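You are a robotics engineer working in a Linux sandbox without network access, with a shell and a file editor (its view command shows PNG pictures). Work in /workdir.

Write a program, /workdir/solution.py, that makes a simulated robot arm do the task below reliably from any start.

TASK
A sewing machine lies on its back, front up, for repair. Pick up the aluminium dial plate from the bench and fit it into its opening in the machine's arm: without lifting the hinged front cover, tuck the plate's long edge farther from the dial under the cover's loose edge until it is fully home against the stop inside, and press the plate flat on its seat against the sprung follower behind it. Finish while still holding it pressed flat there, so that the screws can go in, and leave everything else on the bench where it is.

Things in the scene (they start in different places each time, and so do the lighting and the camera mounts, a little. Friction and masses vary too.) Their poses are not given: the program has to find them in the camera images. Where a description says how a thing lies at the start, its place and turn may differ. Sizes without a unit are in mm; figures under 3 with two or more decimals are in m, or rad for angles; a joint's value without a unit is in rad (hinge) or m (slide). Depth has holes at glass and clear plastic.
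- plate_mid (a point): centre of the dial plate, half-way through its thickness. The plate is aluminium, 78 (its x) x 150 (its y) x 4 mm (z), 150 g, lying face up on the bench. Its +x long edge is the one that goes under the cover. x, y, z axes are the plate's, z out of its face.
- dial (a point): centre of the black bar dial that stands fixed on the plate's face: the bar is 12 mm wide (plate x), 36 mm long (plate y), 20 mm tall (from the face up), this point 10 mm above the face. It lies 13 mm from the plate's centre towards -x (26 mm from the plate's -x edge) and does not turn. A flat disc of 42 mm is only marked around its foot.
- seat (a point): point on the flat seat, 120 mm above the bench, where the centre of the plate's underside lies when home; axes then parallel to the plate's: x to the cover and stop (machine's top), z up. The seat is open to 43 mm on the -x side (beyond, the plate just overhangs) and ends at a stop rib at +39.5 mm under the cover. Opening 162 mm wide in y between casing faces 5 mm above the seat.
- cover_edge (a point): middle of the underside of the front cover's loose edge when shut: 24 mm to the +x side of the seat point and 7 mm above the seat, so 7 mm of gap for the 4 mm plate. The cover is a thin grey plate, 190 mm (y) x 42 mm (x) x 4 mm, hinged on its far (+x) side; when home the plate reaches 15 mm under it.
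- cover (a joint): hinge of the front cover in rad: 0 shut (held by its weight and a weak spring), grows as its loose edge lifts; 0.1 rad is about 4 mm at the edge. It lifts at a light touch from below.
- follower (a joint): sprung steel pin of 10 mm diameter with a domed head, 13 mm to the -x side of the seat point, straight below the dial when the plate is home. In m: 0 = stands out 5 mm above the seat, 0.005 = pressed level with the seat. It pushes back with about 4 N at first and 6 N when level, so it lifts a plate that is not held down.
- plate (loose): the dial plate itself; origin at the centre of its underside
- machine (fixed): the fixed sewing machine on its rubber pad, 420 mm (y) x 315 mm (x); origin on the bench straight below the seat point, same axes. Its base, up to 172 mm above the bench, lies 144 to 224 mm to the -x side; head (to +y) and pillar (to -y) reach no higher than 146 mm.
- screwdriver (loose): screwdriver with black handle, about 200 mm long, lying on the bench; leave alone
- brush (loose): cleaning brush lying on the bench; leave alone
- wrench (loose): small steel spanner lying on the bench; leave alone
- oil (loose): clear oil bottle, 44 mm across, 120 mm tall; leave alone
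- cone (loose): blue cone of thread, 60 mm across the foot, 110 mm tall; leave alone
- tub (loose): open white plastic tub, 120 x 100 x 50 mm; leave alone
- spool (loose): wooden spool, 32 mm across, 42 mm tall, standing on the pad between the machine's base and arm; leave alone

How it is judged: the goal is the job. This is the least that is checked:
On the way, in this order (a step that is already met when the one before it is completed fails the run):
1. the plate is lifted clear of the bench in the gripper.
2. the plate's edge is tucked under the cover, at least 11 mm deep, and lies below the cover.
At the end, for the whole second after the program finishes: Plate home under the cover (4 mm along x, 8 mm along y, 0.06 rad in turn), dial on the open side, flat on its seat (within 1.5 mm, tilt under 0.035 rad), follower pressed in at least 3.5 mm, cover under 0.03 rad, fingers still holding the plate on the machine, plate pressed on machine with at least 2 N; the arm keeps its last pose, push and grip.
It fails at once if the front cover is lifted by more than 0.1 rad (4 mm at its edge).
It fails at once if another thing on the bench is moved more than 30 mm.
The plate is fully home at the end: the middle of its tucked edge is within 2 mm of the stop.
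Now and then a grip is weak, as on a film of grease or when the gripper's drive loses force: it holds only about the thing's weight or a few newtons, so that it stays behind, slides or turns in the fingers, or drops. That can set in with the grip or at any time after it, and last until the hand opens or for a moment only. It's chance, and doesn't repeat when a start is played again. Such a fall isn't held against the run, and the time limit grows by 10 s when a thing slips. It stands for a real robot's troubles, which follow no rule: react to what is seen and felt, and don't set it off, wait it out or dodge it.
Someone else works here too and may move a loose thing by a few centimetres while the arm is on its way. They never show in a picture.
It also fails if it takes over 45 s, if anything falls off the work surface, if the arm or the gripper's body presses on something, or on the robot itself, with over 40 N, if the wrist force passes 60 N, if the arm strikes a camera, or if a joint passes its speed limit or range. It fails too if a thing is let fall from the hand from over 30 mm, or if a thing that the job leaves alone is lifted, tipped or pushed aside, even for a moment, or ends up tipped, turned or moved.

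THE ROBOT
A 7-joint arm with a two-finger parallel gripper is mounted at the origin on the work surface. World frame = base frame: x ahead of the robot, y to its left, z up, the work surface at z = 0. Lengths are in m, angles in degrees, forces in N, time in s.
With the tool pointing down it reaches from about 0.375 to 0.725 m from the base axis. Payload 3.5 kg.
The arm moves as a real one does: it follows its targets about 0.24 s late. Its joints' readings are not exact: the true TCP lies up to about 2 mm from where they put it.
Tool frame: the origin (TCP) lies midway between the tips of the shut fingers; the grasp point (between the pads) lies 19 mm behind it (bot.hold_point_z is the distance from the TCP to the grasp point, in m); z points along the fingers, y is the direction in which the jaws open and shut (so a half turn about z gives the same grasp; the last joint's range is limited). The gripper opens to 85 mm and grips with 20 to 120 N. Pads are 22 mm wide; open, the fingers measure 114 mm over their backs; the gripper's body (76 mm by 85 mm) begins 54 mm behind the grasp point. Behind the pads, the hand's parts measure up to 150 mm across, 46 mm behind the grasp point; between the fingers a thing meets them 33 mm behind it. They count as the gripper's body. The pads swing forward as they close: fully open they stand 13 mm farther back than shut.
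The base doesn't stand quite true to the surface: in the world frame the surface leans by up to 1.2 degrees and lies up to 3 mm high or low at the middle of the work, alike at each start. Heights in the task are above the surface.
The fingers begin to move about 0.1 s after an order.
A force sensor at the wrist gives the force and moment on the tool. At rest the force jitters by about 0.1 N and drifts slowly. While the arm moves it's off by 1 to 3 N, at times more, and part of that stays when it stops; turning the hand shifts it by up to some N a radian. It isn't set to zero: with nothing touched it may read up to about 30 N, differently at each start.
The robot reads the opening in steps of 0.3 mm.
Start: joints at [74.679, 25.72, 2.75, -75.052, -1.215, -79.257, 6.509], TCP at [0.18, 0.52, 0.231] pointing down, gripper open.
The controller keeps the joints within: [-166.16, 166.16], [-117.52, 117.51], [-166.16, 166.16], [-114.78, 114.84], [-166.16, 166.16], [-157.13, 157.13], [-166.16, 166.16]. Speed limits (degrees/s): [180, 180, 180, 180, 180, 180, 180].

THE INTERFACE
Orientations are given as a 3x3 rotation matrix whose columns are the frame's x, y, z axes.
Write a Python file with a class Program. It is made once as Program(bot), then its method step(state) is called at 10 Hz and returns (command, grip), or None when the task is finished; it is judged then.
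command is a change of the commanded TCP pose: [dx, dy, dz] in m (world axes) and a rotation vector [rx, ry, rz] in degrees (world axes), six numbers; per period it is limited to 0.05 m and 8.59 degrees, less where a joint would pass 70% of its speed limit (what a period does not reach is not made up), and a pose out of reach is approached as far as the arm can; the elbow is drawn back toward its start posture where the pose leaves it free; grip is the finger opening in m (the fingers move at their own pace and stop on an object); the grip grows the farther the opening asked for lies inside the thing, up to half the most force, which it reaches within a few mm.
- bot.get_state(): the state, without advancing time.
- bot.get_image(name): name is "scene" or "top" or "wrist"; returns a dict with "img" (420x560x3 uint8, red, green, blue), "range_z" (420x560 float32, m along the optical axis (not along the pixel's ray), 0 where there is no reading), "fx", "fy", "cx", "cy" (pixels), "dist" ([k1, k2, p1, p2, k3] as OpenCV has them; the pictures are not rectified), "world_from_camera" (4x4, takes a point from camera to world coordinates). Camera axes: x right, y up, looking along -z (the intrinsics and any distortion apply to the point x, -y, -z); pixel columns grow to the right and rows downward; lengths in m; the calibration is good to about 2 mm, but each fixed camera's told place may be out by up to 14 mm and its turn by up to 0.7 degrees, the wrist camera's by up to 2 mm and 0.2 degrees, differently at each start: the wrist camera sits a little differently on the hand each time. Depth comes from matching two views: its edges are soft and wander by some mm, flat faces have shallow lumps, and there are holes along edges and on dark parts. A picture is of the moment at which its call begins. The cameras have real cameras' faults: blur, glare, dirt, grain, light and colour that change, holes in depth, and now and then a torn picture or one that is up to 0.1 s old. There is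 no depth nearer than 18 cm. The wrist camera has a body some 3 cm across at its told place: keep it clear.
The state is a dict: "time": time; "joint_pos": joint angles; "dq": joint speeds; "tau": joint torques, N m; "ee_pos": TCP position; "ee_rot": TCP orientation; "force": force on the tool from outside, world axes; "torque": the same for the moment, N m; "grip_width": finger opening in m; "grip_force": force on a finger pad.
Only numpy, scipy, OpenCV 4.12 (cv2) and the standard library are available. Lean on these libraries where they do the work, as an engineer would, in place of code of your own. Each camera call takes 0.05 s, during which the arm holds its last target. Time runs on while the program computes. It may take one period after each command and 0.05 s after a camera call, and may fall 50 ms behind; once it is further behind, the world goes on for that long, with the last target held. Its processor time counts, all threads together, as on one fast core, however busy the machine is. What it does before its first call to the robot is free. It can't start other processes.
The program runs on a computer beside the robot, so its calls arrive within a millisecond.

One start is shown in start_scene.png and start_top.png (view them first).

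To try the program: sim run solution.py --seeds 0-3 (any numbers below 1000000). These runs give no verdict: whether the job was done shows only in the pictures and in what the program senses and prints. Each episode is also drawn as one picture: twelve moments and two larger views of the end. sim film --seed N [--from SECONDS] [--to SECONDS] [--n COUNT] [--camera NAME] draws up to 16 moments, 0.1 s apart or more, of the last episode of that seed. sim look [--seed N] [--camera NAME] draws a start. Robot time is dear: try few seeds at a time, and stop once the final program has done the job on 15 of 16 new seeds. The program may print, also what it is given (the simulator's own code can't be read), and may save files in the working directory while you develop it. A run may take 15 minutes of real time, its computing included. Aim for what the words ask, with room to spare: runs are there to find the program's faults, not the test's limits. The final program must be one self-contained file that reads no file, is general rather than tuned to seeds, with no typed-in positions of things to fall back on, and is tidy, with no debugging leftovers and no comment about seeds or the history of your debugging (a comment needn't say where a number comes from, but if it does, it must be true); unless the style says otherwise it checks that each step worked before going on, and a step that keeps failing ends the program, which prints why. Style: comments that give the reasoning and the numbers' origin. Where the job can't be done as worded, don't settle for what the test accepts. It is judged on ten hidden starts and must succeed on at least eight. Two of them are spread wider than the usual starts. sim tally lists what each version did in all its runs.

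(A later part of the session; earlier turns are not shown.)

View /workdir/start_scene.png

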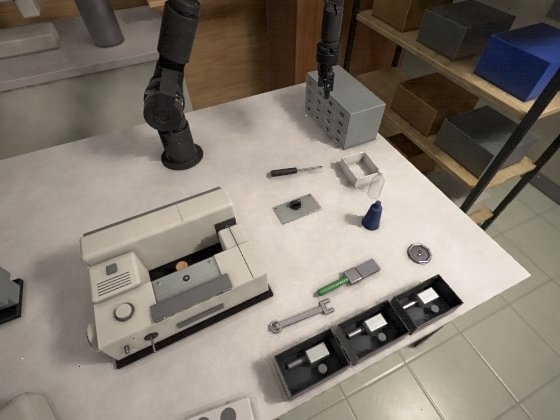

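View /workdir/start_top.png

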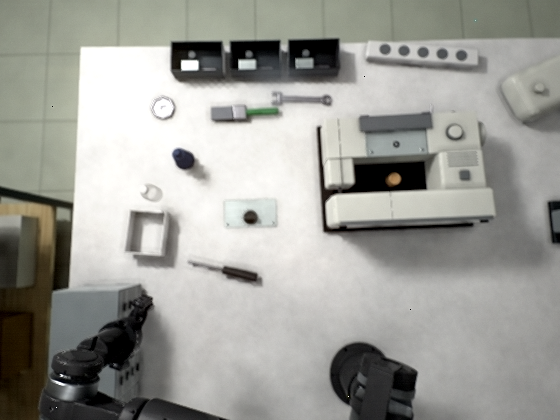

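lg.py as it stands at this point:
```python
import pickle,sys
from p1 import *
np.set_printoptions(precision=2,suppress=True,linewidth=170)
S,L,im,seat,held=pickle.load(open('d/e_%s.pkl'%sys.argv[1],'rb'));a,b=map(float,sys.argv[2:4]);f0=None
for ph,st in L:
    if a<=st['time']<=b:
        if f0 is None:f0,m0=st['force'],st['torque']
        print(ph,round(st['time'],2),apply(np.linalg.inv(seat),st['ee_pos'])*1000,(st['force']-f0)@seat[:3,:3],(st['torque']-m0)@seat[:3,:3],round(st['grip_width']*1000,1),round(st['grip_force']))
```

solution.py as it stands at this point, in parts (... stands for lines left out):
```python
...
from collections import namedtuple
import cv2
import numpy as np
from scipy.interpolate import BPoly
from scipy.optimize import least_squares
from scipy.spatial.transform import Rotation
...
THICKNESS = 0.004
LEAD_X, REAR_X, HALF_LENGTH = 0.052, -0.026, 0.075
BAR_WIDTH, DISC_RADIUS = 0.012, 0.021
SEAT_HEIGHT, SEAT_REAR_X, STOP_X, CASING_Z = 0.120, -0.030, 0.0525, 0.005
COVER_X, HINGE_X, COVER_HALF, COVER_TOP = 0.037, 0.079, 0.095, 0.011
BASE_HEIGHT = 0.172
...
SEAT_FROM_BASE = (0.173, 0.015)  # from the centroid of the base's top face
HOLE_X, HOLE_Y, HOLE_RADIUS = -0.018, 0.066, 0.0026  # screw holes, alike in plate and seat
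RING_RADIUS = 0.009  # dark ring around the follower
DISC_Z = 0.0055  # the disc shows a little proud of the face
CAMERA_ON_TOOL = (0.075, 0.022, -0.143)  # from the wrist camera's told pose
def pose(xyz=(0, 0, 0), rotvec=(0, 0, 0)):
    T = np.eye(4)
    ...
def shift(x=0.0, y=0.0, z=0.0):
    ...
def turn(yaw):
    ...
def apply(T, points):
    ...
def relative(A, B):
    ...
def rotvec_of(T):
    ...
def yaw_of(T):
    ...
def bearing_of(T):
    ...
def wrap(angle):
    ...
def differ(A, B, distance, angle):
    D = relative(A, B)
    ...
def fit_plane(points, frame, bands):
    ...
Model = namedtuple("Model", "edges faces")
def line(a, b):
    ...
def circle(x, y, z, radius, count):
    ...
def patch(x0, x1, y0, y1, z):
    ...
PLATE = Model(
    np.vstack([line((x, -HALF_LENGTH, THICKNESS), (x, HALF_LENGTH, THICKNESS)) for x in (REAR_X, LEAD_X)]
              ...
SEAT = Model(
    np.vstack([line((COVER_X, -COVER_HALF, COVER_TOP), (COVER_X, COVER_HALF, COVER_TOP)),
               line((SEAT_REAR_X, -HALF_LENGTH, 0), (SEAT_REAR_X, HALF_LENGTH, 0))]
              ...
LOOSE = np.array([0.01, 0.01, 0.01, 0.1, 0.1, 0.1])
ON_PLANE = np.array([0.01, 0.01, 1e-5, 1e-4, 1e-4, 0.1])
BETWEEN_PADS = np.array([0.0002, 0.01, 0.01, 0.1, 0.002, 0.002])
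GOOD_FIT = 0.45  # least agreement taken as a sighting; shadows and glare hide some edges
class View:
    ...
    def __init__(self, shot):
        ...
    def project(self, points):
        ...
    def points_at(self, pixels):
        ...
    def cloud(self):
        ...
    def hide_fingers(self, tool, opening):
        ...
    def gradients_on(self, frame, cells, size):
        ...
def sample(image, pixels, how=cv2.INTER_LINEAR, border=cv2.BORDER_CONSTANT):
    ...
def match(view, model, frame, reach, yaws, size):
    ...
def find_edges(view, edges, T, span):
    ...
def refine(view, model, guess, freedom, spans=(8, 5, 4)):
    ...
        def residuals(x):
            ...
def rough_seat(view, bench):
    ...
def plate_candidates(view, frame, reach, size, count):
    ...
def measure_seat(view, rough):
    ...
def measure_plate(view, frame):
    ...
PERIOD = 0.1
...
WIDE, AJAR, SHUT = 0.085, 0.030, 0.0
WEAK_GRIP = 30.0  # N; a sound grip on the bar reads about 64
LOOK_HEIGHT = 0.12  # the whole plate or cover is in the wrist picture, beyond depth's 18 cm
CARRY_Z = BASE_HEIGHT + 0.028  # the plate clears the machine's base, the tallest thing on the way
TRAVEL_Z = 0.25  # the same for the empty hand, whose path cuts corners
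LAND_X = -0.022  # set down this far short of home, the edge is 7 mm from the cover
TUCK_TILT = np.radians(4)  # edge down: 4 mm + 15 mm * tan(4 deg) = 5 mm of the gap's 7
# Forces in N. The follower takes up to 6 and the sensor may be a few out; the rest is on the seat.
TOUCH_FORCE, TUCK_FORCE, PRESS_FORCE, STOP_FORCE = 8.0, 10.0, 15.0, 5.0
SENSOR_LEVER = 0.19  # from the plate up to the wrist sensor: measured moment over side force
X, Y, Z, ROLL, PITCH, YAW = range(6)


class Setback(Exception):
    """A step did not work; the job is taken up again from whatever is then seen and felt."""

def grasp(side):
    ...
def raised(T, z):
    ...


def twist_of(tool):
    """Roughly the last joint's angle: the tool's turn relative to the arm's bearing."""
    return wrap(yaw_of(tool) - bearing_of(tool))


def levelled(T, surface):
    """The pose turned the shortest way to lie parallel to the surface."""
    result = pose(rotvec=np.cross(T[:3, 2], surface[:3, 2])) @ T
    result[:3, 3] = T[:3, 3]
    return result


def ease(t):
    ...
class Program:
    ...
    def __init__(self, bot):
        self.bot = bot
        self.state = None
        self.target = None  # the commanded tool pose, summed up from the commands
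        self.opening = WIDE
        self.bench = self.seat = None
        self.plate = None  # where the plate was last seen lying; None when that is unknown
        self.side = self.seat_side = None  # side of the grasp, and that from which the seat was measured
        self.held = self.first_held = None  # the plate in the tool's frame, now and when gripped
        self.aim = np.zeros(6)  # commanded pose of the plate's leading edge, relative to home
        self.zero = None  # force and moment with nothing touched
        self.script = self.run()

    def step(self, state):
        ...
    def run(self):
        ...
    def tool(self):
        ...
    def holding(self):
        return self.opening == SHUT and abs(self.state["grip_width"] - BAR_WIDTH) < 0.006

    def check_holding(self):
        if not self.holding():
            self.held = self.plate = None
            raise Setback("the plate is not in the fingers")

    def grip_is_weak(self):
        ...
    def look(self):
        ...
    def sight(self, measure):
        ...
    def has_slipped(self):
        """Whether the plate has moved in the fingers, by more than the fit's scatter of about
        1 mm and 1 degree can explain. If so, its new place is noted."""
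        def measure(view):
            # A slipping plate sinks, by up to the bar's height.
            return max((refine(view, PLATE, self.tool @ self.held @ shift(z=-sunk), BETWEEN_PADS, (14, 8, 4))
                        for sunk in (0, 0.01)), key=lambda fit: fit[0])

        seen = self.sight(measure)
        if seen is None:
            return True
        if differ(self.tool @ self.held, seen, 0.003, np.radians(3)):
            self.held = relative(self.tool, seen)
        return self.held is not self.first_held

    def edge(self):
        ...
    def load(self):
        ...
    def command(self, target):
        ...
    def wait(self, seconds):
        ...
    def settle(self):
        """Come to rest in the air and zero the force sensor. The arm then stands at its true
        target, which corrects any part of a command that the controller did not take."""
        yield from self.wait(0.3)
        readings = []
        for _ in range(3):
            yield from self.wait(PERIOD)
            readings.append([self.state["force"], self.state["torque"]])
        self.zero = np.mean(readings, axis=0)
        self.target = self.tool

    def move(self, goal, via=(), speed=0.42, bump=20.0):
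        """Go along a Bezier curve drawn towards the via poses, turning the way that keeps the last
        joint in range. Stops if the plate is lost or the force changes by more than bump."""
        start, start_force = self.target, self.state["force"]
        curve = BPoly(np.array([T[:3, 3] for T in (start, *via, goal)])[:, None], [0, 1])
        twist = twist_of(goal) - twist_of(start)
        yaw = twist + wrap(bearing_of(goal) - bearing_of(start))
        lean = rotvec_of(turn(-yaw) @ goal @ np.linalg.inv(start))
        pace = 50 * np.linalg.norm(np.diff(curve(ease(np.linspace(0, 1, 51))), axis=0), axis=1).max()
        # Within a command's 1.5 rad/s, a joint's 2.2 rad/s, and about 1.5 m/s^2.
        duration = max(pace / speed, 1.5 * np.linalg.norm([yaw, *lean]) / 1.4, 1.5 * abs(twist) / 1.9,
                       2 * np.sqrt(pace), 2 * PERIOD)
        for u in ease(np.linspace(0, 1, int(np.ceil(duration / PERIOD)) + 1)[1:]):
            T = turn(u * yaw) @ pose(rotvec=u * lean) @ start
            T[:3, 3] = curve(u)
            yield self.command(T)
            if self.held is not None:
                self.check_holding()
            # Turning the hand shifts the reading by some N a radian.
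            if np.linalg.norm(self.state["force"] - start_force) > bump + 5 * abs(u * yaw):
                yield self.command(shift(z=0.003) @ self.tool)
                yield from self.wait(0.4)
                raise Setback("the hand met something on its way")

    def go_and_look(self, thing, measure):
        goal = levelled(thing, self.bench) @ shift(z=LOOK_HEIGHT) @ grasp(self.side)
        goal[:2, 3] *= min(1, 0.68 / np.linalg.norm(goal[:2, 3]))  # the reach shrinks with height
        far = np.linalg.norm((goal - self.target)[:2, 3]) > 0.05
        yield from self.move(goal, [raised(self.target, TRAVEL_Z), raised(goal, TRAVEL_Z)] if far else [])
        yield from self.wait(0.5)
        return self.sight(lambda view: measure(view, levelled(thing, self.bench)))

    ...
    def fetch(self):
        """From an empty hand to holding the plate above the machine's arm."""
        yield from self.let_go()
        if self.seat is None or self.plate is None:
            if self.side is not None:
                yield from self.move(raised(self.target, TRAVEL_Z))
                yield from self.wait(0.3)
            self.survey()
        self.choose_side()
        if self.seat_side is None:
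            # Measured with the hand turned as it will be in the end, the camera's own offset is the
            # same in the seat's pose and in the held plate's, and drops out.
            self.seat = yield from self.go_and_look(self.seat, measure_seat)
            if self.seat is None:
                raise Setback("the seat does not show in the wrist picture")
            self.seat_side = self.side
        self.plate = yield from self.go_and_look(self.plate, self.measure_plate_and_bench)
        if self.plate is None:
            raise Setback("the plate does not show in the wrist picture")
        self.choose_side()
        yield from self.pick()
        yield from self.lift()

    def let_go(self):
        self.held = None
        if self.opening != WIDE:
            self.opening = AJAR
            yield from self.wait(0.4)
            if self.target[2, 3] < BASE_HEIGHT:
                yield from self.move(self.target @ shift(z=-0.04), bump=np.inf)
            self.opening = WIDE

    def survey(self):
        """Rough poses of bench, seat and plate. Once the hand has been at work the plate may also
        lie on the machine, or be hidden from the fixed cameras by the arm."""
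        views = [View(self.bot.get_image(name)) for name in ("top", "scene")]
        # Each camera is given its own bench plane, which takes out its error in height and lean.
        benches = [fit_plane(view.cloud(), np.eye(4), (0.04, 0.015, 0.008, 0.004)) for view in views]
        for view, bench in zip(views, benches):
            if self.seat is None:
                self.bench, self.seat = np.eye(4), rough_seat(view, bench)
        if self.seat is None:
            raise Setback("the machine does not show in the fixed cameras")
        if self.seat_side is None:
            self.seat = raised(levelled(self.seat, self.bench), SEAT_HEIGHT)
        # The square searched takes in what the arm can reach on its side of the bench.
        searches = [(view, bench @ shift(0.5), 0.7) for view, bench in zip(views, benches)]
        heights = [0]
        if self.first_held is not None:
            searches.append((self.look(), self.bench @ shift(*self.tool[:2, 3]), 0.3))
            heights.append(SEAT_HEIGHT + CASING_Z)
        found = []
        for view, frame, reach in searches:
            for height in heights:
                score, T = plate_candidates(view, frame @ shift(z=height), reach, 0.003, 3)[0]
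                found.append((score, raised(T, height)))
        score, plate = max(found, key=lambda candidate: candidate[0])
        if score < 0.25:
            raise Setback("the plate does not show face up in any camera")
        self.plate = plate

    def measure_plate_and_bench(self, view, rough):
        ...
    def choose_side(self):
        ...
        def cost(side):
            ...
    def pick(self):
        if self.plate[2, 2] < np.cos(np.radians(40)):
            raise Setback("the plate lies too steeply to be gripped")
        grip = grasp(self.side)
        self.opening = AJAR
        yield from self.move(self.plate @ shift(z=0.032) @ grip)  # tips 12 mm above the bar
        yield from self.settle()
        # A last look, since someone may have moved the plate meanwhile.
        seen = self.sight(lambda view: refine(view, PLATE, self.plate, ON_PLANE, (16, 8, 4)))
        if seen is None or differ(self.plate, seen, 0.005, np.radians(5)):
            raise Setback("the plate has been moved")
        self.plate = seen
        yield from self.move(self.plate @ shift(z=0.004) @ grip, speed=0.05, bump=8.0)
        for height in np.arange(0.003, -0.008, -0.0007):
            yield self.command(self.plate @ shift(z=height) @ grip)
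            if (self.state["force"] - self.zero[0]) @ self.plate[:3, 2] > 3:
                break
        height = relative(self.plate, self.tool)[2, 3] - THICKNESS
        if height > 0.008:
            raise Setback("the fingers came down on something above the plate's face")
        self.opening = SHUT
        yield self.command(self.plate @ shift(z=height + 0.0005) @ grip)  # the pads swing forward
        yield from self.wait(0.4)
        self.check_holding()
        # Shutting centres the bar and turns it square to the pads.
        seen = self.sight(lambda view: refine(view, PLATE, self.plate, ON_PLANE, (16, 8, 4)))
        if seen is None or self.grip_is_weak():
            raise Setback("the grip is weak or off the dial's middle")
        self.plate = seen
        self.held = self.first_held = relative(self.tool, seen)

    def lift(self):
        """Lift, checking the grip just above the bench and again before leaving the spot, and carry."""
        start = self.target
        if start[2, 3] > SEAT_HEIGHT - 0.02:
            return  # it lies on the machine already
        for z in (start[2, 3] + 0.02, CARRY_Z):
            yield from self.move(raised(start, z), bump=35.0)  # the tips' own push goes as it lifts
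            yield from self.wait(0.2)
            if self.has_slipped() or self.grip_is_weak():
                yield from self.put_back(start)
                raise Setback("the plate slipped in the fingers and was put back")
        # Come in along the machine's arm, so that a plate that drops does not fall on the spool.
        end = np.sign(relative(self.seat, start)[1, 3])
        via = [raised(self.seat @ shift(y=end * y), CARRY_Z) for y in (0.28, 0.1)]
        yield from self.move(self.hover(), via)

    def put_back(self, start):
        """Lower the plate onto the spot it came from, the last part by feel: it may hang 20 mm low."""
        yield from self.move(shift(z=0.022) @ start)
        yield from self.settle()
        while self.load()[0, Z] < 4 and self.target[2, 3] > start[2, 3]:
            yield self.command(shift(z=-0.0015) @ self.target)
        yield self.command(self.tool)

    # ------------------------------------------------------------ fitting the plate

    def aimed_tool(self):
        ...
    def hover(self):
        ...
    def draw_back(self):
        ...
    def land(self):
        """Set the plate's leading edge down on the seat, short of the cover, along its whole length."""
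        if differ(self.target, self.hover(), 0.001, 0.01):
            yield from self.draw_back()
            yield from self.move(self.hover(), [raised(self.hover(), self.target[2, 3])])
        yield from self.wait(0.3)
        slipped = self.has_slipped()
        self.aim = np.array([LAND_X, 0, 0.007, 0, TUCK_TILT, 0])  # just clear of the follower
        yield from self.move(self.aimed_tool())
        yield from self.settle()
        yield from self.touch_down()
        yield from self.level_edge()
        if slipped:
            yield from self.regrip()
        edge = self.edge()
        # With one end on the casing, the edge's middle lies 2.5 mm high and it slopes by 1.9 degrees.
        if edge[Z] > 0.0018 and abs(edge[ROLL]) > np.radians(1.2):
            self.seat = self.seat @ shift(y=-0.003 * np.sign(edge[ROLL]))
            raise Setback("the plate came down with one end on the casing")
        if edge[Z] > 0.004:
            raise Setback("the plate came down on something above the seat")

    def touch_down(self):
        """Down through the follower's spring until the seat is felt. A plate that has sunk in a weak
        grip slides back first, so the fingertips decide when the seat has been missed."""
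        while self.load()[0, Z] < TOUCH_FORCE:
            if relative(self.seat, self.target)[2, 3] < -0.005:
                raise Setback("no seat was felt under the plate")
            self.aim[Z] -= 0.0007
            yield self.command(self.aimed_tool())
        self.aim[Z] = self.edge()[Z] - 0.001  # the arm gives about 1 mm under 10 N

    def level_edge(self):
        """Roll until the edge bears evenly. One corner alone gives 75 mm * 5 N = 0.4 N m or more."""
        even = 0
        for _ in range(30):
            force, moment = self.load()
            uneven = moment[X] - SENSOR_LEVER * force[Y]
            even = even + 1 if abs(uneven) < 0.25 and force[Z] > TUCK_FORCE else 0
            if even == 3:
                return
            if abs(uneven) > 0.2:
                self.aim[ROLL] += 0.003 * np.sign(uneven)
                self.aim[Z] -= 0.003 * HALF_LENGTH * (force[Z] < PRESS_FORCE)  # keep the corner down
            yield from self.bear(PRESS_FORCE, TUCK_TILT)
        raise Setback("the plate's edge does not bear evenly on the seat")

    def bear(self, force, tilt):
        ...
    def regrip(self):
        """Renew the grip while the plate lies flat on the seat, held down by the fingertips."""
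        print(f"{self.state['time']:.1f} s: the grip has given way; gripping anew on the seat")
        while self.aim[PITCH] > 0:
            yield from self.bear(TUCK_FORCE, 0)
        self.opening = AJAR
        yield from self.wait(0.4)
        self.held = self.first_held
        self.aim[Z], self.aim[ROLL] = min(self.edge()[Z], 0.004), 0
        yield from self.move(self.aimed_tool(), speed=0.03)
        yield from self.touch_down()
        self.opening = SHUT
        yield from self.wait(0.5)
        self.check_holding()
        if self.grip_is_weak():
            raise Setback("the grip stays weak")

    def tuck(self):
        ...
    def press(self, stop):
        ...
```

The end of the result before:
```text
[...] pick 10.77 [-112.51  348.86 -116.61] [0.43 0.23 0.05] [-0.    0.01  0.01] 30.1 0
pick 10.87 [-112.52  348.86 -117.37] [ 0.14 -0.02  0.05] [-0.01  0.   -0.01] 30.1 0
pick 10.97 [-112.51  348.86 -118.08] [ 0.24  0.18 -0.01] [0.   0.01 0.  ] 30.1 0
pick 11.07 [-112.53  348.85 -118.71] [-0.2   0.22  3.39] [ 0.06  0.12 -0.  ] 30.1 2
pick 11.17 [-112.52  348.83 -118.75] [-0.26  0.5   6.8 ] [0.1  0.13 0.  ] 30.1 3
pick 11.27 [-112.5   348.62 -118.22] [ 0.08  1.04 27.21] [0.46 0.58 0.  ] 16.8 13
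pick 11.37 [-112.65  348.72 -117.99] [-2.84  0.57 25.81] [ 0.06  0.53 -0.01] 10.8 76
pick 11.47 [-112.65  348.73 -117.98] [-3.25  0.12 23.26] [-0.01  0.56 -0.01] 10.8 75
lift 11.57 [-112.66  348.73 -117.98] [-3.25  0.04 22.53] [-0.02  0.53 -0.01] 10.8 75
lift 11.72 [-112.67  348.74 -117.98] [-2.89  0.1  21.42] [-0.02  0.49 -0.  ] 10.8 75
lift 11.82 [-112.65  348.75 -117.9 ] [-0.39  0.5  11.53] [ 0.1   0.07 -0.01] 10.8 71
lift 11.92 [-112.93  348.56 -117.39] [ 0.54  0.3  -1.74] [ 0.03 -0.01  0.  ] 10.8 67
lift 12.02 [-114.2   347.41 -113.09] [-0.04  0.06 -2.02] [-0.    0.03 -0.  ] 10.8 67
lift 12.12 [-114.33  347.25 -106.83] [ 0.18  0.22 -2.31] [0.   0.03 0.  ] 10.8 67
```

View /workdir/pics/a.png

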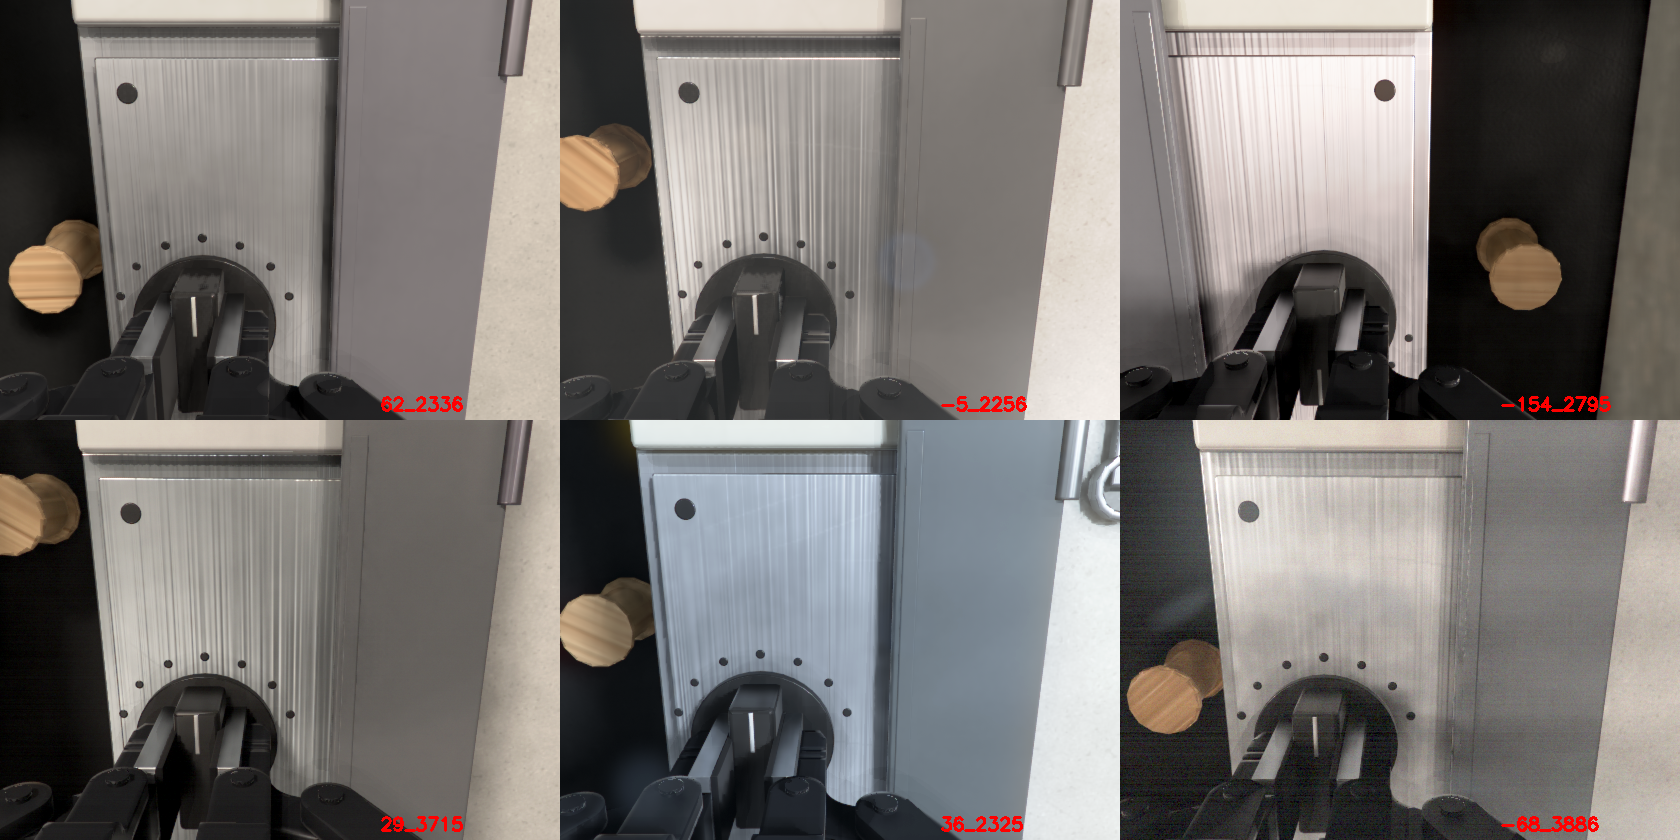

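```bash
cd /workdir; python3 - <<'E'
s=open('p2.py').read()
def r(a,b):
    global s
    assert s.count(a)==1,a
    s=s.replace(a,b)
r('''            if self.held is not None:
                self.check''','''            if self.opening == SHUT:
                self.check''')
r('''        return self.opening == SHUT and abs(self.state["grip_width"] - BAR_WIDTH) < 0.006''',
'''        """Whether the bar is between the pads, even if askew."""
        return self.opening == SHUT and BAR_WIDTH / 3 < self.state["grip_width"] < 2 * BAR_WIDTH''')
r('''            self.held = self.plate = None
''','''            self.held = None
            if np.linalg.norm((self.tool - self.plate)[:2, 3]) > 0.03:
                self.plate = None  # it did not just stay behind
''')
r('''        yield self.command(self.tool)

''','''        yield self.command(self.tool)
        self.held = None

''')
r('''        self.opening = SHUT
        yield self.command(self.plate @ shift(z=height + 0.0005) @ grip)  # the pads swing forward
        yield from self.wait(0.4)
''','''        yield self.command(self.plate @ shift(z=height + 0.001) @ grip)  # room for the pads' swing forward
        yield from self.wait(0.2)
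        self.opening = SHUT
        yield from self.wait(0.5)
''')
r('''self.edge()[Z] - 0.001  # the arm gives about 1 mm under 10 N''','''self.edge()[Z] - 0.0014  # the arm gives 1 to 2 mm under 10 N''')
r('force[Z] > TUCK_FORCE else','force[Z] > TOUCH_FORCE else')
r('''more than the fit's scatter of about
        1 mm and 1 degree can explain''','''more than the fit's error of about
        2 mm and 2 degrees can explain''')
r('seen, 0.003, np.radians(3))','seen, 0.004, np.radians(4))')
r('''        if slipped:
            yield from self.regrip()
        edge''','''        edge''')
r('''        if edge[Z] > 0.004:
''','''        if slipped or edge[Z] > 0.0015:  # an early touch tells of a slip too small to see
            yield from self.regrip()
        if self.edge()[Z] > 0.003:
''')
r('''        self.held = self.first_held = relative(self.tool, seen)
''','''        self.held = self.first_held = relative(self.tool, seen)
        if self.side != self.seat_side:
            # The bar is truly centred, so its seeming offset is the camera's. The seat was measured
            # with the hand a half turn away, where that offset has the other sign.
            self.seat, self.seat_side = self.seat @ shift(2 * (grip @ self.held)[0, 3]), self.side
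''')
open('p2.py','w').write(s)
E
cat p1.py p2.py > solution.py; cat solution.py dbg.py > t.py
mk(){ cat t.py > $1; cat >> $1; }
for c in "A:s.phase=='lift' and y<0.29 and s.tool[2,3]>.18" "B:s.phase=='lift' and y<0.17" "C:s.phase=='land' and y<0.003"; do mk f${c%%:*}.py <<E
def fault(s,r):
    if not hasattr(s,'n'): s.n=0
    if s.seat is None: return r
    y=relative(s.seat,s.tool)[1,3]
    if (s.n==0 and ${c#*:}) or 0<s.n<3:
        s.n+=1;print('   INJECT',s.state['time']);return r[0],0.016
    return r
Program.fault=fault
E
done
mk fD.py <<'E'
ol=Program.land
def land(s):
    if not hasattr(s,'n'): s.n=1;s.seat=s.seat@shift(y=.008)
    yield from ol(s)
Program.land=land
ow=Program.grip_is_weak
def w(s):
    if s.phase=='tuck' and s.n==1 and s.edge()[0]>-.011: s.n=2;return True
    if s.phase=='press' and s.n==2 and s.aim[4]<.01: s.n=3;return True
    return ow(s)
Program.grip_is_weak=w
E
mk fE.py <<'E'
ol=Program.land
def land(s):
    if not hasattr(s,'n'): s.n=1;s.seat=s.seat@pose(rotvec=(.05,0,0))
    yield from ol(s)
Program.land=land
E
sim run fA.py --seeds 8; sim run fB.py --seeds 9; sim run fC.py --seeds 10; sim run fD.py --seeds 11; sim run fE.py --seeds 12
```

```text
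seed 8: ran (37.35 s, 7.1 s of it while the program computed)
  peaks (forces smoothed over 0.04 s; joint_speed as a share of its limit): {'wrist_N': 13.24, 'joint_speed': 0.28}; upsets: ['plate was moved 16 mm at 7.3 s']
  printed:
       pick 12.4 -1 [-0.84  0.41 -0.49  0.01  0.02  0.21] [ 0.36 -0.53 -1.41]
       INJECT 15.3083
       INJECT 15.4083
       GRIP 15.5 lift 0.0 0.01585 [561.86  45.3  196.26]
       INJECT 15.5083
    15.8 s: the plate is not in the fingers
       GRIP 15.8 fetch 0.0 0.002536 [587.31 -47.56 185.37]
    22.2 s: the plate does not show in the wrist picture
    26.7 s: the plate does not show in the wrist picture
    31.3 s: the plate does not show in the wrist picture
    35.8 s: the plate does not show in the wrist picture
    Giving up after five setbacks; the last is named above.
       q [0.97 0.95 0.98 1.   0.79 0.93 0.   0.   0.   0.   0.   0.   0.   0.   0.   0.   0.   0.  ] maxj [ 75.  52.  24. 106.  12.  99. 130.] -2_3536
seed 8 drawn, picture: /workdir/pics/film_20_8.png
1 run
seed 9: stopped at 45.00 s: out of time (45.0 s, 2.12 s of it while the program computed)
  peaks (forces smoothed over 0.04 s; joint_speed as a share of its limit): {'wrist_N': 23.7, 'joint_speed': 0.34}; upsets: ['plate was moved 22 mm at 7.9 s']
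  printed:
       pick 13.4 -1 [-1.91  0.23 -0.76  0.05 -0.13  0.1 ] [-0.2  -0.48 -1.21]
       inhand 0.69 [ -0.67   0.32 -12.98  -2.51  -0.     0.  ]
    18.8 s: the plate slipped in the fingers and was put back
       pick 25.2 -1 [-2.07 -0.03  0.13 -0.12  0.07  0.15] [-1.76  0.9  18.96]
       inhand 0.96 [ 0.18 -0.08 -1.91 -1.31 -0.07 -0.1 ]
       INJECT 29.35
       INJECT 29.45
       GRIP 29.6 lift 0.0 0.01585 [581.42  26.21 189.12]
       INJECT 29.55
    29.9 s: the plate is not in the fingers
       GRIP 29.9 fetch 0.0 0.002536 [582.05 -20.08 179.96]
       pick 38.4 -1 [-2.45  0.34  0.84  0.16 -0.09  0.37] [-1.45 -0.48 16.26]
       level_edge 43.7 [-22.53  -0.89   0.28  -1.26   3.94  -0.03] [-0.97  2.22 14.44] [ 0.5  -0.18  0.07]
seed 9 drawn, picture: /workdir/pics/film_21_9.png
1 run
seed 10: stopped at 18.50 s: the force at the wrist passed 60 N (18.5 s, 0.56 s of it while the program computed)
  peaks (forces smoothed over 0.04 s; joint_speed as a share of its limit): {'wrist_N': 61.26, 'joint_speed': 0.3}
  printed:
       pick 12.9 -1 [-0.38 -0.23 -1.04  0.06  0.03  0.44] [ 0.9   0.29 15.45]
       INJECT 17.2583
       INJECT 17.4083
       GRIP 17.5 land 0.0 0.01585 [ 533.17 -198.25  149.02]
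       INJECT 17.5083
seed 10 drawn, picture: /workdir/pics/film_22_10.png
1 run
seed 11: ran (32.22 s, 0.62 s of it while the program computed)
  peaks (forces smoothed over 0.04 s; joint_speed as a share of its limit): {'wrist_N': 25.8, 'joint_speed': 0.31}
  printed:
       pick 14.1 -1 [-1.97  0.24 -0.58  0.03  0.19  0.2 ] [ 1.04  1.71 11.63]
       inhand 1.0 [-0.13  0.1  -1.97  0.1  -0.04  0.04]
       inhand 0.45 [ 0.41 -0.18 -1.94  0.41  0.02 -0.06]
       inhand 1.0 [-0.2   0.11 -1.5   0.11 -0.07  0.06]
       level_edge 23.1 [-22.16  -0.31   1.44   1.96   3.92   0.08] [-1.17  2.25 19.04] [ 0.44 -0.29  0.04]
    24.4 s: the grip has given way; gripping anew on the seat
       GRIP 26.2 regrip 3.3 0.030115 [ 529.89 -220.11  119.24]
       GRIP 26.5 regrip 67.0 0.010461 [ 531.88 -220.55  120.01]
       regrip 26.7 [-2.18 -0.71 -0.08 -0.34 -0.3   0.15] [-0.43  0.02 19.  ] [ 0.06  0.06 -0.06]
       tuck 27.8 [ 0.51 -0.58 -0.29 -0.15  3.96  0.09] [-8.79  0.1  13.91] [-0.07  1.4  -0.01]
    28.5 s: the grip has given way; gripping anew on the seat
       GRIP 29.2 regrip 6.5 0.029798 [ 531.17 -221.06  119.21]
       GRIP 29.5 regrip 65.4 0.010461 [ 534.53 -221.4   120.01]
       regrip 29.7 [ 0.59 -1.   -0.2  -0.24 -0.13  0.13] [-0.92 -0.16 15.55] [-0.16  0.01 -0.01]
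       press 30.9 [ 0.76 -1.06 -0.3  -0.14  0.03  0.06] [-5.14  1.14 14.69] [-0.07  0.67  0.02]
    Done: the plate is home and held flat.
       q [0.94 0.97 0.75 0.72 1.   0.45 1.  ] maxj [ 76.  47.  31.  98.  14.  84. 109.] -102_3087
seed 11 drawn, picture: /workdir/pics/film_23_11.png
1 run
seed 12: ran (25.34 s, 0.54 s of it while the program computed)
  peaks (forces smoothed over 0.04 s; joint_speed as a share of its limit): {'wrist_N': 28.26, 'joint_speed': 0.25}
  printed:
       pick 11.8 -1 [-1.68 -0.17  0.21  0.08  0.09  0.35] [ 0.11  1.35 17.56]
       level_edge 20.3 [-22.16  -1.14  -0.33  -3.19   3.86   0.07] [-1.21  1.41 11.06] [0.34 0.01 0.02]
       tuck 22.5 [-0.58 -0.21 -0.49 -3.31  4.12  0.22] [-7.07  0.64 14.36] [0.3  1.04 0.03]
       press 24.0 [-0.33 -0.36 -0.3  -3.31  0.04  0.26] [-3.    1.4  16.72] [0.37 0.62 0.08]
    Done: the plate is home and held flat.
       q [0.95 0.95 0.98 0.97 1.   1.   0.97] maxj [ 75.  51.  22.  85.  12.  87. 102.] 54_2399
seed 12 drawn, picture: /workdir/pics/film_24_12.png
1 run
```

```bash
cd /workdir; sim film --seed 10 --from 17.2 --to 18.5 --n 12 --camera wrist; python3 lg.py -102_3087 20.5 25
```

View /workdir/pics/film_20_8.png

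View /workdir/pics/film_21_9.png

View /workdir/pics/film_22_10.png

```text
picture: /workdir/pics/part_0_10.png
land 20.57 [-19.07   0.26  15.52] [0. 0. 0.] [0. 0. 0.] 10.5 63
land 20.68 [-18.83   0.26  15.31] [-0.22  0.08 -0.06] [ 0.01 -0.01  0.  ] 10.5 63
land 20.77 [-18.51   0.22  15.12] [-0.24  0.18  0.14] [0.01 0.   0.  ] 10.5 63
land 20.88 [-18.66   0.08  14.63] [-0.42 -0.15  0.16] [ 0.   -0.01 -0.  ] 10.5 63
land 20.98 [-19.62  -0.04  13.64] [-0.55  0.18  0.07] [-0.   -0.01  0.01] 10.5 63
land 21.07 [-20.22  -0.1   13.11] [-0.33  0.29  0.95] [ 0.04 -0.04  0.  ] 10.5 63
land 21.18 [-20.13  -0.18  12.86] [-0.3   0.4   2.03] [0.1  0.   0.01] 10.5 63
land 21.27 [-20.04  -0.22  12.52] [-0.3   0.56  3.71] [0.22 0.   0.05] 10.5 64
land 21.38 [-19.94  -0.3   12.12] [-0.97  0.04  5.12] [0.33 0.02 0.06] 10.5 64
land 21.48 [-20.    -0.35  11.69] [-0.85 -0.08  7.24] [ 0.46 -0.03  0.07] 10.5 65
level_edge 21.57 [-20.05  -0.38  11.29] [-1.04 -0.26  9.42] [ 0.6  -0.09  0.08] 10.5 66
level_edge 21.68 [-20.1   -0.42  10.94] [-1.65 -0.14 11.03] [ 0.7  -0.12  0.09] 10.5 66
level_edge 21.77 [-20.11  -0.44  10.84] [-1.75 -0.1  11.1 ] [ 0.7  -0.12  0.08] 10.5 66
level_edge 21.88 [-20.11  -0.44  10.8 ] [-1.59  0.26 11.1 ] [ 0.7  -0.12  0.09] 10.5 66
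level_edge 21.98 [-20.11  -0.45  10.73] [-1.63  0.71 11.73] [ 0.75 -0.13  0.08] 10.5 66
level_edge 22.07 [-20.07  -0.51  10.64] [-1.29  1.11 12.54] [ 0.82 -0.14  0.09] 10.5 66
level_edge 22.18 [-20.02  -0.56  10.54] [-1.05  1.3  13.11] [ 0.83 -0.15  0.08] 10.5 66
level_edge 22.27 [-19.96  -0.61  10.31] [-1.39  1.38 12.99] [ 0.84 -0.08  0.11] 10.5 66
level_edge 22.38 [-19.9   -0.69  10.08] [-1.57  1.16 13.19] [ 0.83 -0.07  0.13] 10.5 66
level_edge 22.48 [-19.86  -0.73   9.85] [-1.07  1.49 13.85] [ 0.84 -0.12  0.1 ] 10.5 66
level_edge 22.57 [-19.84  -0.75   9.73] [-1.04  1.49 15.36] [ 0.8  -0.14  0.09] 10.5 66
level_edge 22.68 [-19.82  -0.77   9.63] [-1.37  1.8  16.48] [ 0.72 -0.18  0.09] 10.5 67
level_edge 22.77 [-19.83  -0.78   9.56] [-1.15  2.13 17.59] [ 0.66 -0.23  0.07] 10.5 67
level_edge 22.88 [-19.85  -0.74   9.49] [-1.    2.43 18.48] [ 0.59 -0.28  0.04] 10.5 67
level_edge 22.98 [-19.86  -0.73   9.45] [-1.01  2.77 19.48] [ 0.54 -0.3   0.03] 10.5 67
tuck 23.07 [-19.77  -0.84   9.42] [-1.24  2.29 19.02] [ 0.44 -0.29  0.04] 10.5 67
tuck 23.18 [-19.76  -0.84   9.44] [-1.25  2.1  18.67] [ 0.32 -0.26  0.05] 10.5 67
tuck 23.27 [-19.74  -0.81   9.48] [-1.48  0.83 18.04] [ 0.1  -0.2   0.05] 10.5 67
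tuck 23.38 [-19.54  -0.78   9.91] [-1.22  0.69 11.42] [-0.05 -0.05  0.04] 10.5 66
tuck 23.48 [-18.92  -0.73  10.08] [-1.31  0.74  9.86] [-0.09  0.03  0.  ] 10.5 66
tuck 23.57 [-17.73  -0.82  10.12] [-1.42  0.3   9.31] [-0.12  0.06  0.  ] 10.5 66
tuck 23.68 [-16.42  -0.89  10.14] [-1.64  0.46  9.51] [-0.15  0.07 -0.02] 10.5 66
tuck 23.77 [-15.05  -0.92  10.15] [-1.74  0.13  8.91] [-0.14  0.08 -0.02] 10.5 66
tuck 23.88 [-13.66  -0.93  10.15] [-1.81  0.11  9.6 ] [-0.15  0.07 -0.01] 10.5 66
tuck 23.98 [-12.58  -1.12  10.18] [-3.41  0.   10.34] [-0.14  0.45  0.1 ] 10.5 66
tuck 24.07 [-12.25  -1.33  10.18] [-7.87  1.   13.  ] [0.02 1.23 0.28] 10.5 67
tuck 24.18 [-11.76  -1.58  10.18] [-11.     1.1   14.27] [0.03 1.66 0.5 ] 10.5 67
tuck 24.27 [-8.82 -1.63 10.18] [-1.98 -0.2   8.19] [-0.2   0.12 -0.01] 10.5 66
regrip 24.38 [-6.93 -1.6  10.09] [-1.91  0.54  8.16] [-0.2   0.07 -0.  ] 10.5 66
regrip 24.48 [-5.53 -1.58 10.06] [-2.1   0.54  8.68] [-0.19  0.05 -0.  ] 10.5 66
regrip 24.57 [-4.96 -1.57 10.  ] [-2.71  0.03  8.82] [-0.15  0.12  0.01] 10.5 66
regrip 24.68 [-3.41 -1.76  9.53] [-3.22  0.19 14.46] [-0.11  0.14  0.01] 10.5 67
regrip 24.77 [-2.46 -2.32  8.56] [-1.32  0.22 10.78] [-0.48  0.   -0.03] 10.5 67
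regrip 24.88 [-2.37 -2.45  8.11] [-1.46 -0.14  9.45] [-0.5   0.05 -0.08] 10.5 66
regrip 24.98 [-2.41 -2.47  7.65] [-1.62 -0.45  9.63] [-0.59  0.05 -0.1 ] 10.5 66
```

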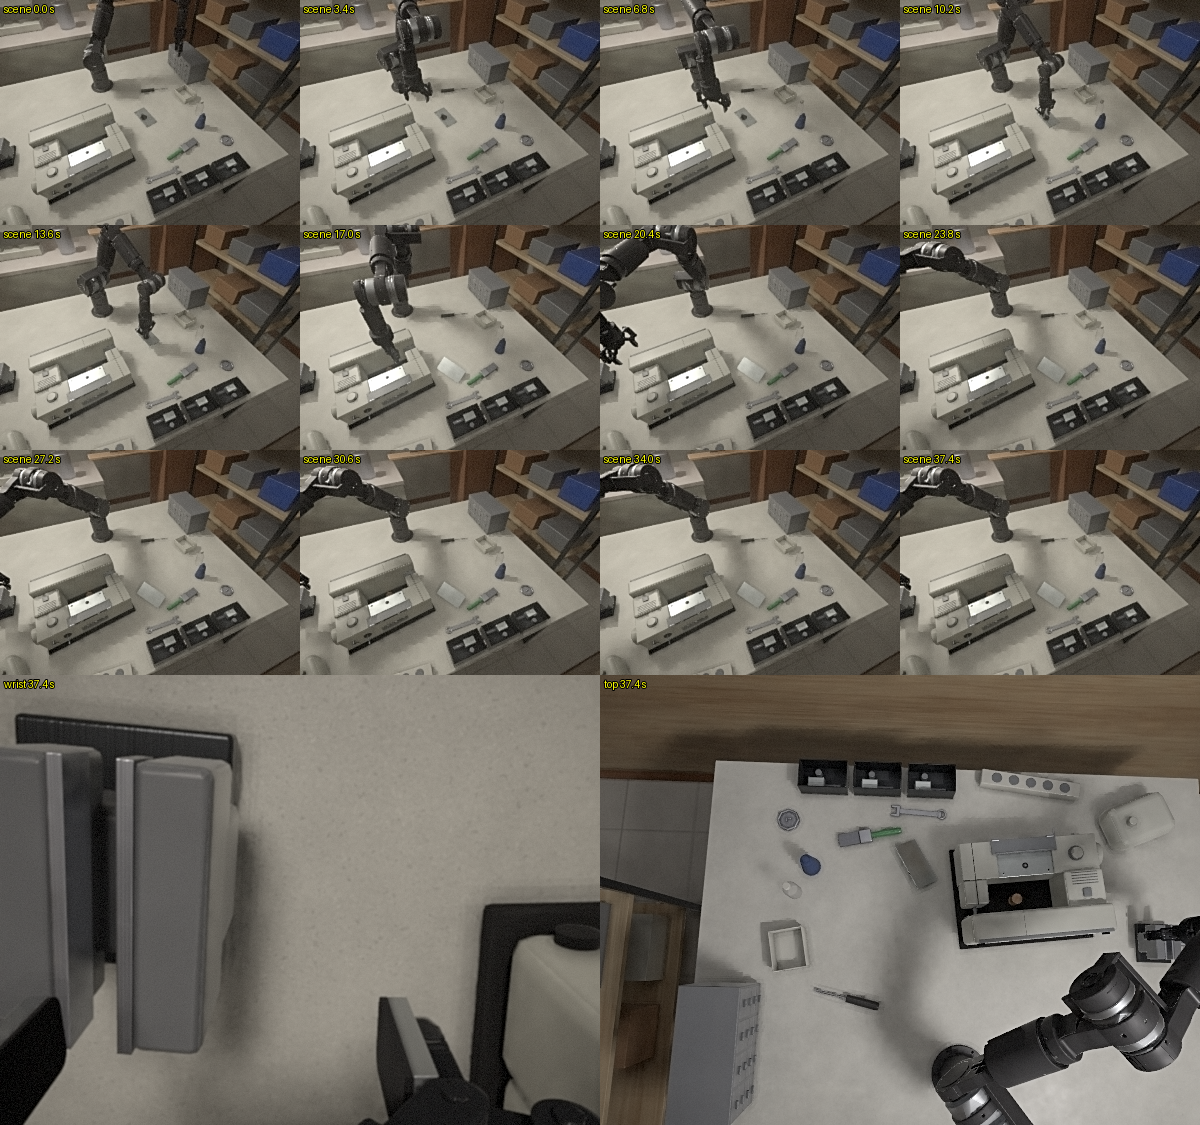

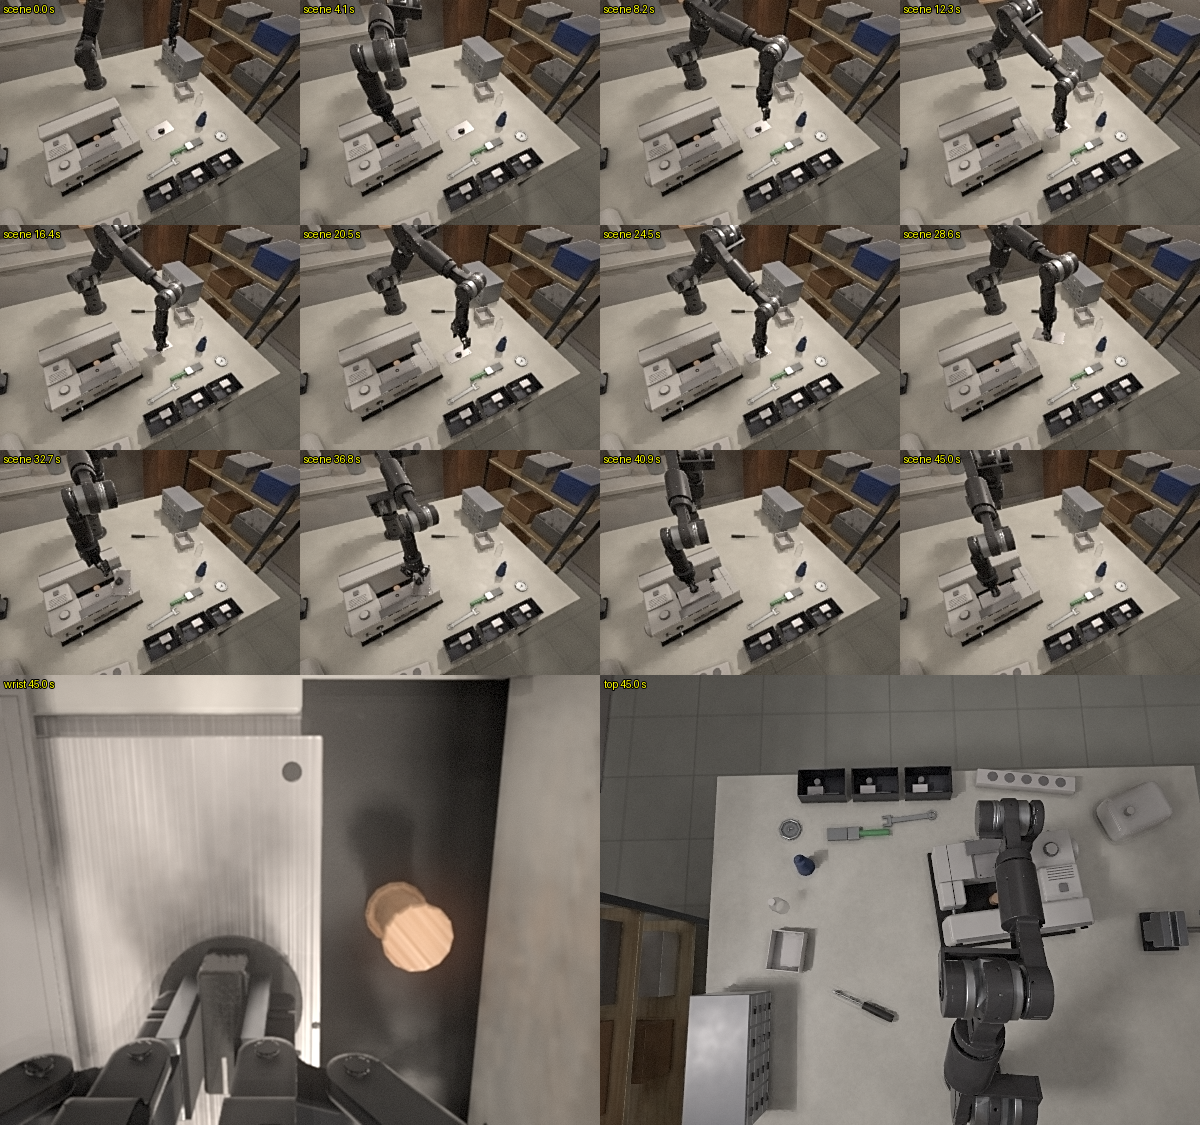

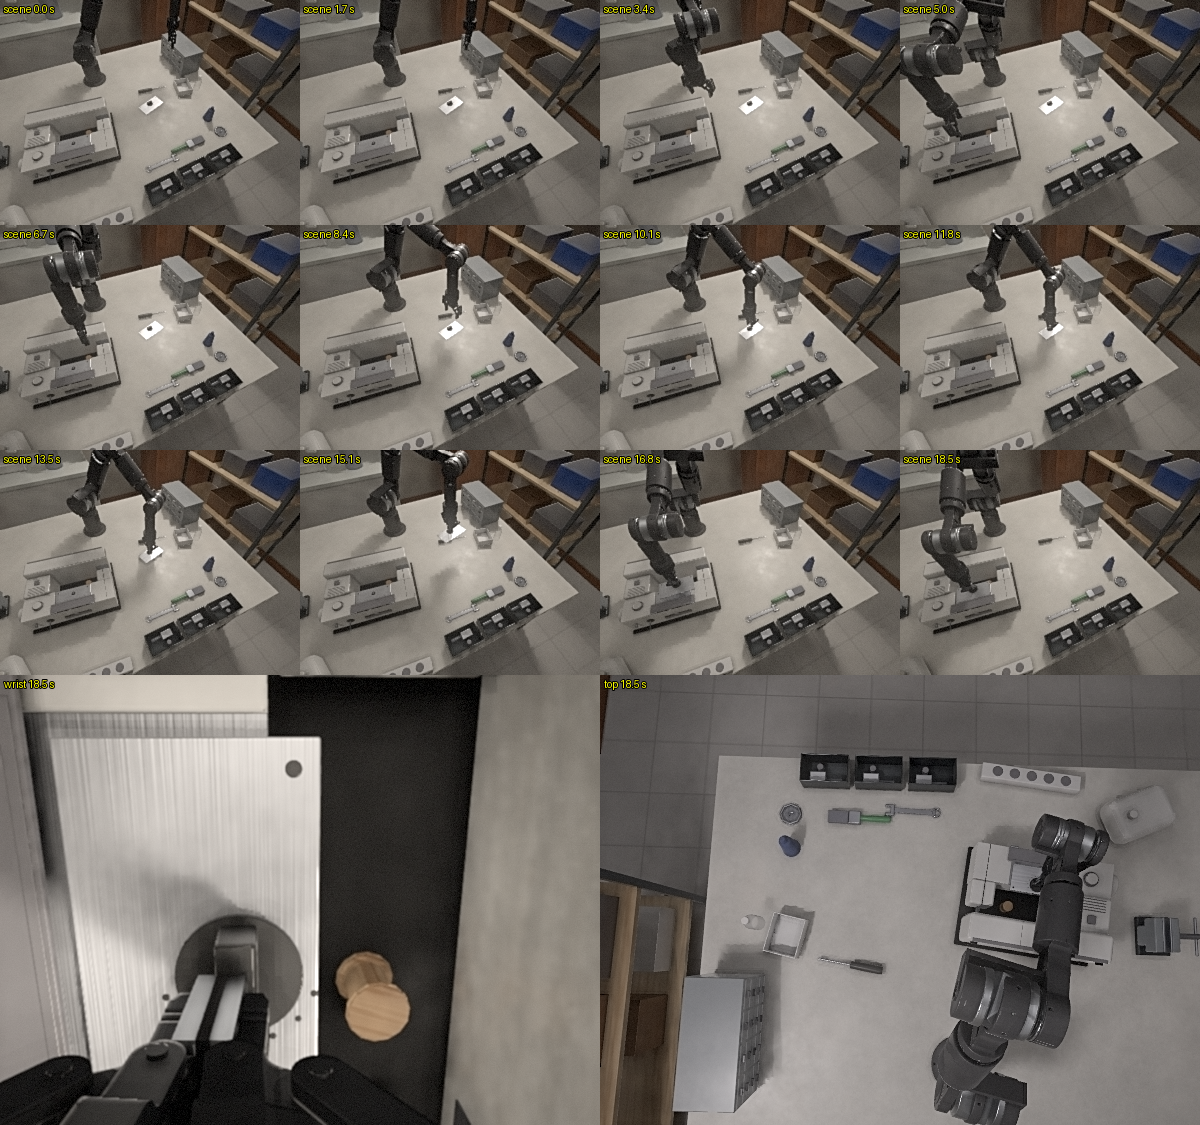

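```bash
cd /workdir; python3 - <<'E'
s=open('p2.py').read()
def r(a,b):
    global s
    assert s.count(a)==1,a
    s=s.replace(a,b)
r('''        yield from self.wait(0.3)
        readings = []
        for _ in range(3):
            yield from self.wait(PERIOD)
            readings.append([self.state["force"], self.state["torque"]])
        self.zero = np.mean(readings, axis=0)
        self.target = self.tool
''','''        readings = []
        for _ in range(6):
            yield from self.wait(PERIOD)
            yield from self.guard(LIGHT_BUMP)  # the lagging arm is still on its way
            readings.append([self.state["force"], self.state["torque"]])
        self.zero = np.mean(readings[3:], axis=0)
        self.target = self.tool

    def guard(self, bump):
        """Stop and back off if the plate is lost or the force has changed by more than bump since
        the last move began."""
        bumped = np.linalg.norm(self.state["force"] - self.start_force) > bump
        if bumped or (self.opening == SHUT and not self.holding()):
            yield self.command(raised(self.tool if bumped else self.target, self.tool[2, 3] + 0.005))
            yield from self.wait(0.2)
            if self.opening == SHUT:
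                self.check_holding()
            raise Setback("the hand met something on its way")
''')
r('''joint in range. Stops if the plate is lost or the force changes by more than bump."""
        start, start_force =''','''joint in range."""
        start, self.start_force =''')
a=s.index('            if self.opening == SHUT:\n                self.check_holding()\n            # Turning');b=s.index('    def go_and_look')
s=s[:a]+'''            yield from self.guard(bump + 5 * abs(u * yaw))  # turning shifts the reading by some N a radian

'''+s[b:]
r('''        self.script = self.run()''','''        self.start_force = None  # the force when the last move began
        self.script = self.run()''')
r('SENSOR_LEVER = ','LIGHT_BUMP = 7.0  # near things, twice the sensor\'s error in motion counts as a touch\nSENSOR_LEVER = ')
r('speed=0.05, bump=8.0','speed=0.05, bump=LIGHT_BUMP')
r('''        yield from self.move(self.aimed_tool())
''','''        yield from self.move(self.aimed_tool(), speed=0.05, bump=LIGHT_BUMP)
''')
r('''        self.opening = AJAR
        yield from self.move(self.plate @ shift(z=0.032)''','''        self.opening = AJAR
        above = self.plate @ shift(z=LOOK_HEIGHT) @ grip
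        if differ(self.target, above, 0.06, 0.5):  # make long shifts and turns clear of the neighbours
            yield from self.move(above)
            yield from self.wait(0.2)
        yield from self.move(self.plate @ shift(z=0.032)''')
r('edge[Z] > 0.0018 and abs(edge[ROLL]) > np.radians(1.2)','edge[Z] > 0.0007 and abs(edge[ROLL]) > np.radians(1)')
r('''it slopes by 1.9 degrees.
''','''it slopes by 1.9 degrees.
        # The limits lie half-way; a well seated edge reads about -0.5 mm under the load.
''')
r('''        searches = [(view, bench @ shift(0.5), 0.7) for view, bench in zip(views, benches)]
        heights = [0]
        if self.first_held is not None:
            searches.append((self.look(), self.bench @ shift(*self.tool[:2, 3]), 0.3))
            heights.append(SEAT_HEIGHT + CASING_Z)
        found = []
        for view, frame, reach in searches:
            for height in heights:
                score, T = plate_candidates(view, frame @ shift(z=height), reach, 0.003, 3)[0]
                found.append((score, raised(T, height)))
''','''        centre, reach, heights = shift(0.5), 0.7, [0]
        if self.first_held is not None:  # a dropped plate lies near the hand
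            centre, reach, heights = shift(*self.tool[:2, 3]), 0.35, [0, SEAT_HEIGHT + CASING_Z]
            views.append(self.look())
            benches.append(self.bench)
        found = []
        for view, bench in zip(views, benches):
            for height in heights:
                for score, T in plate_candidates(view, bench @ centre @ shift(z=height), reach, 0.003, 4):
                    misses = sum(np.linalg.norm(T[:2, 3] - place) < 0.04 for place in self.looked_in_vain)
                    found.append((score * 0.7 ** misses, raised(T, height)))
''')
r('if score < 0.25:','if score < 0.25:  # the plate scores about 0.5 to 0.7, most clutter about 0.2')
r('''        self.plate = yield from self.go_and_look(self.plate, self.measure_plate_and_bench)
        if self.plate is None:
''','''        rough = self.plate
        self.plate = yield from self.go_and_look(rough, self.measure_plate_and_bench)
        if self.plate is None:
            self.looked_in_vain.append(rough[:2, 3])
''')
r('''        self.side = self.seat_side = None''','''        self.looked_in_vain = []  # places where a closer look showed no plate
        self.side = self.seat_side = None''')
r('''        yaw = twist + wrap(bearing_of(goal) - bearing_of(start))
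''','''        yaw = turn_between(start, goal)
''')
r('''def levelled(''','''def turn_between(start, goal):
    """The turn about z between two tool poses that does not take the last joint through its limit."""
    return twist_of(goal) - twist_of(start) + wrap(bearing_of(goal) - bearing_of(start))


def levelled(''')
r('''        # Come in along''','''        # A plate that drops at the machine's edge topples, so cross it at full speed: any turn beyond
        # the 1.4 rad that the crossing has time for is made here.
        yaw = turn_between(self.target, self.hover())
        if abs(yaw) > 1.7:
            yield from self.move(self.target @ turn(1.4 * np.sign(yaw) - yaw))  # the tool's z points down
        # Come in along''')
r('''via poses, turning the way that keeps the last
        joint in range."""''','''via poses, guarded all the way."""''')
open('p2.py','w').write(s)
E
cat p1.py p2.py > solution.py; cat solution.py dbg.py > t.py; sim run t.py --seeds 9
```

```text
seed 9: stopped at 45.00 s: out of time (45.0 s, 1.1 s of it while the program computed)
  peaks (forces smoothed over 0.04 s; joint_speed as a share of its limit): {'wrist_N': 23.41, 'joint_speed': 0.42}; upsets: ['plate was moved 22 mm at 8.0 s']
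  printed:
       pick 13.5 -1 [-1.88  0.24 -0.79  0.05 -0.13  0.07] [-0.47 -0.04 -1.45]
       inhand 0.71 [ -0.67   0.55 -11.64  -0.49   0.    -0.03]
    18.9 s: the plate slipped in the fingers and was put back
       pick 25.3 -1 [-2.1  -0.03  0.06 -0.11  0.06  0.18] [-1.38  1.04 18.82]
       inhand 0.96 [ 0.18 -0.11 -2.   -1.54 -0.06 -0.11]
       inhand 0.66 [ -0.47   0.56 -12.28  -0.63  -0.01  -0.08]
    30.6 s: the plate slipped in the fingers and was put back
       pick 37.0 -1 [-2.19 -0.14  0.04 -0.13  0.08  0.25] [-1.4   0.72 20.14]
       inhand 1.0 [ 0.15 -0.1  -1.87 -1.35 -0.07 -0.08]
seed 9 drawn, picture: /workdir/pics/film_25_9.png
1 run
```

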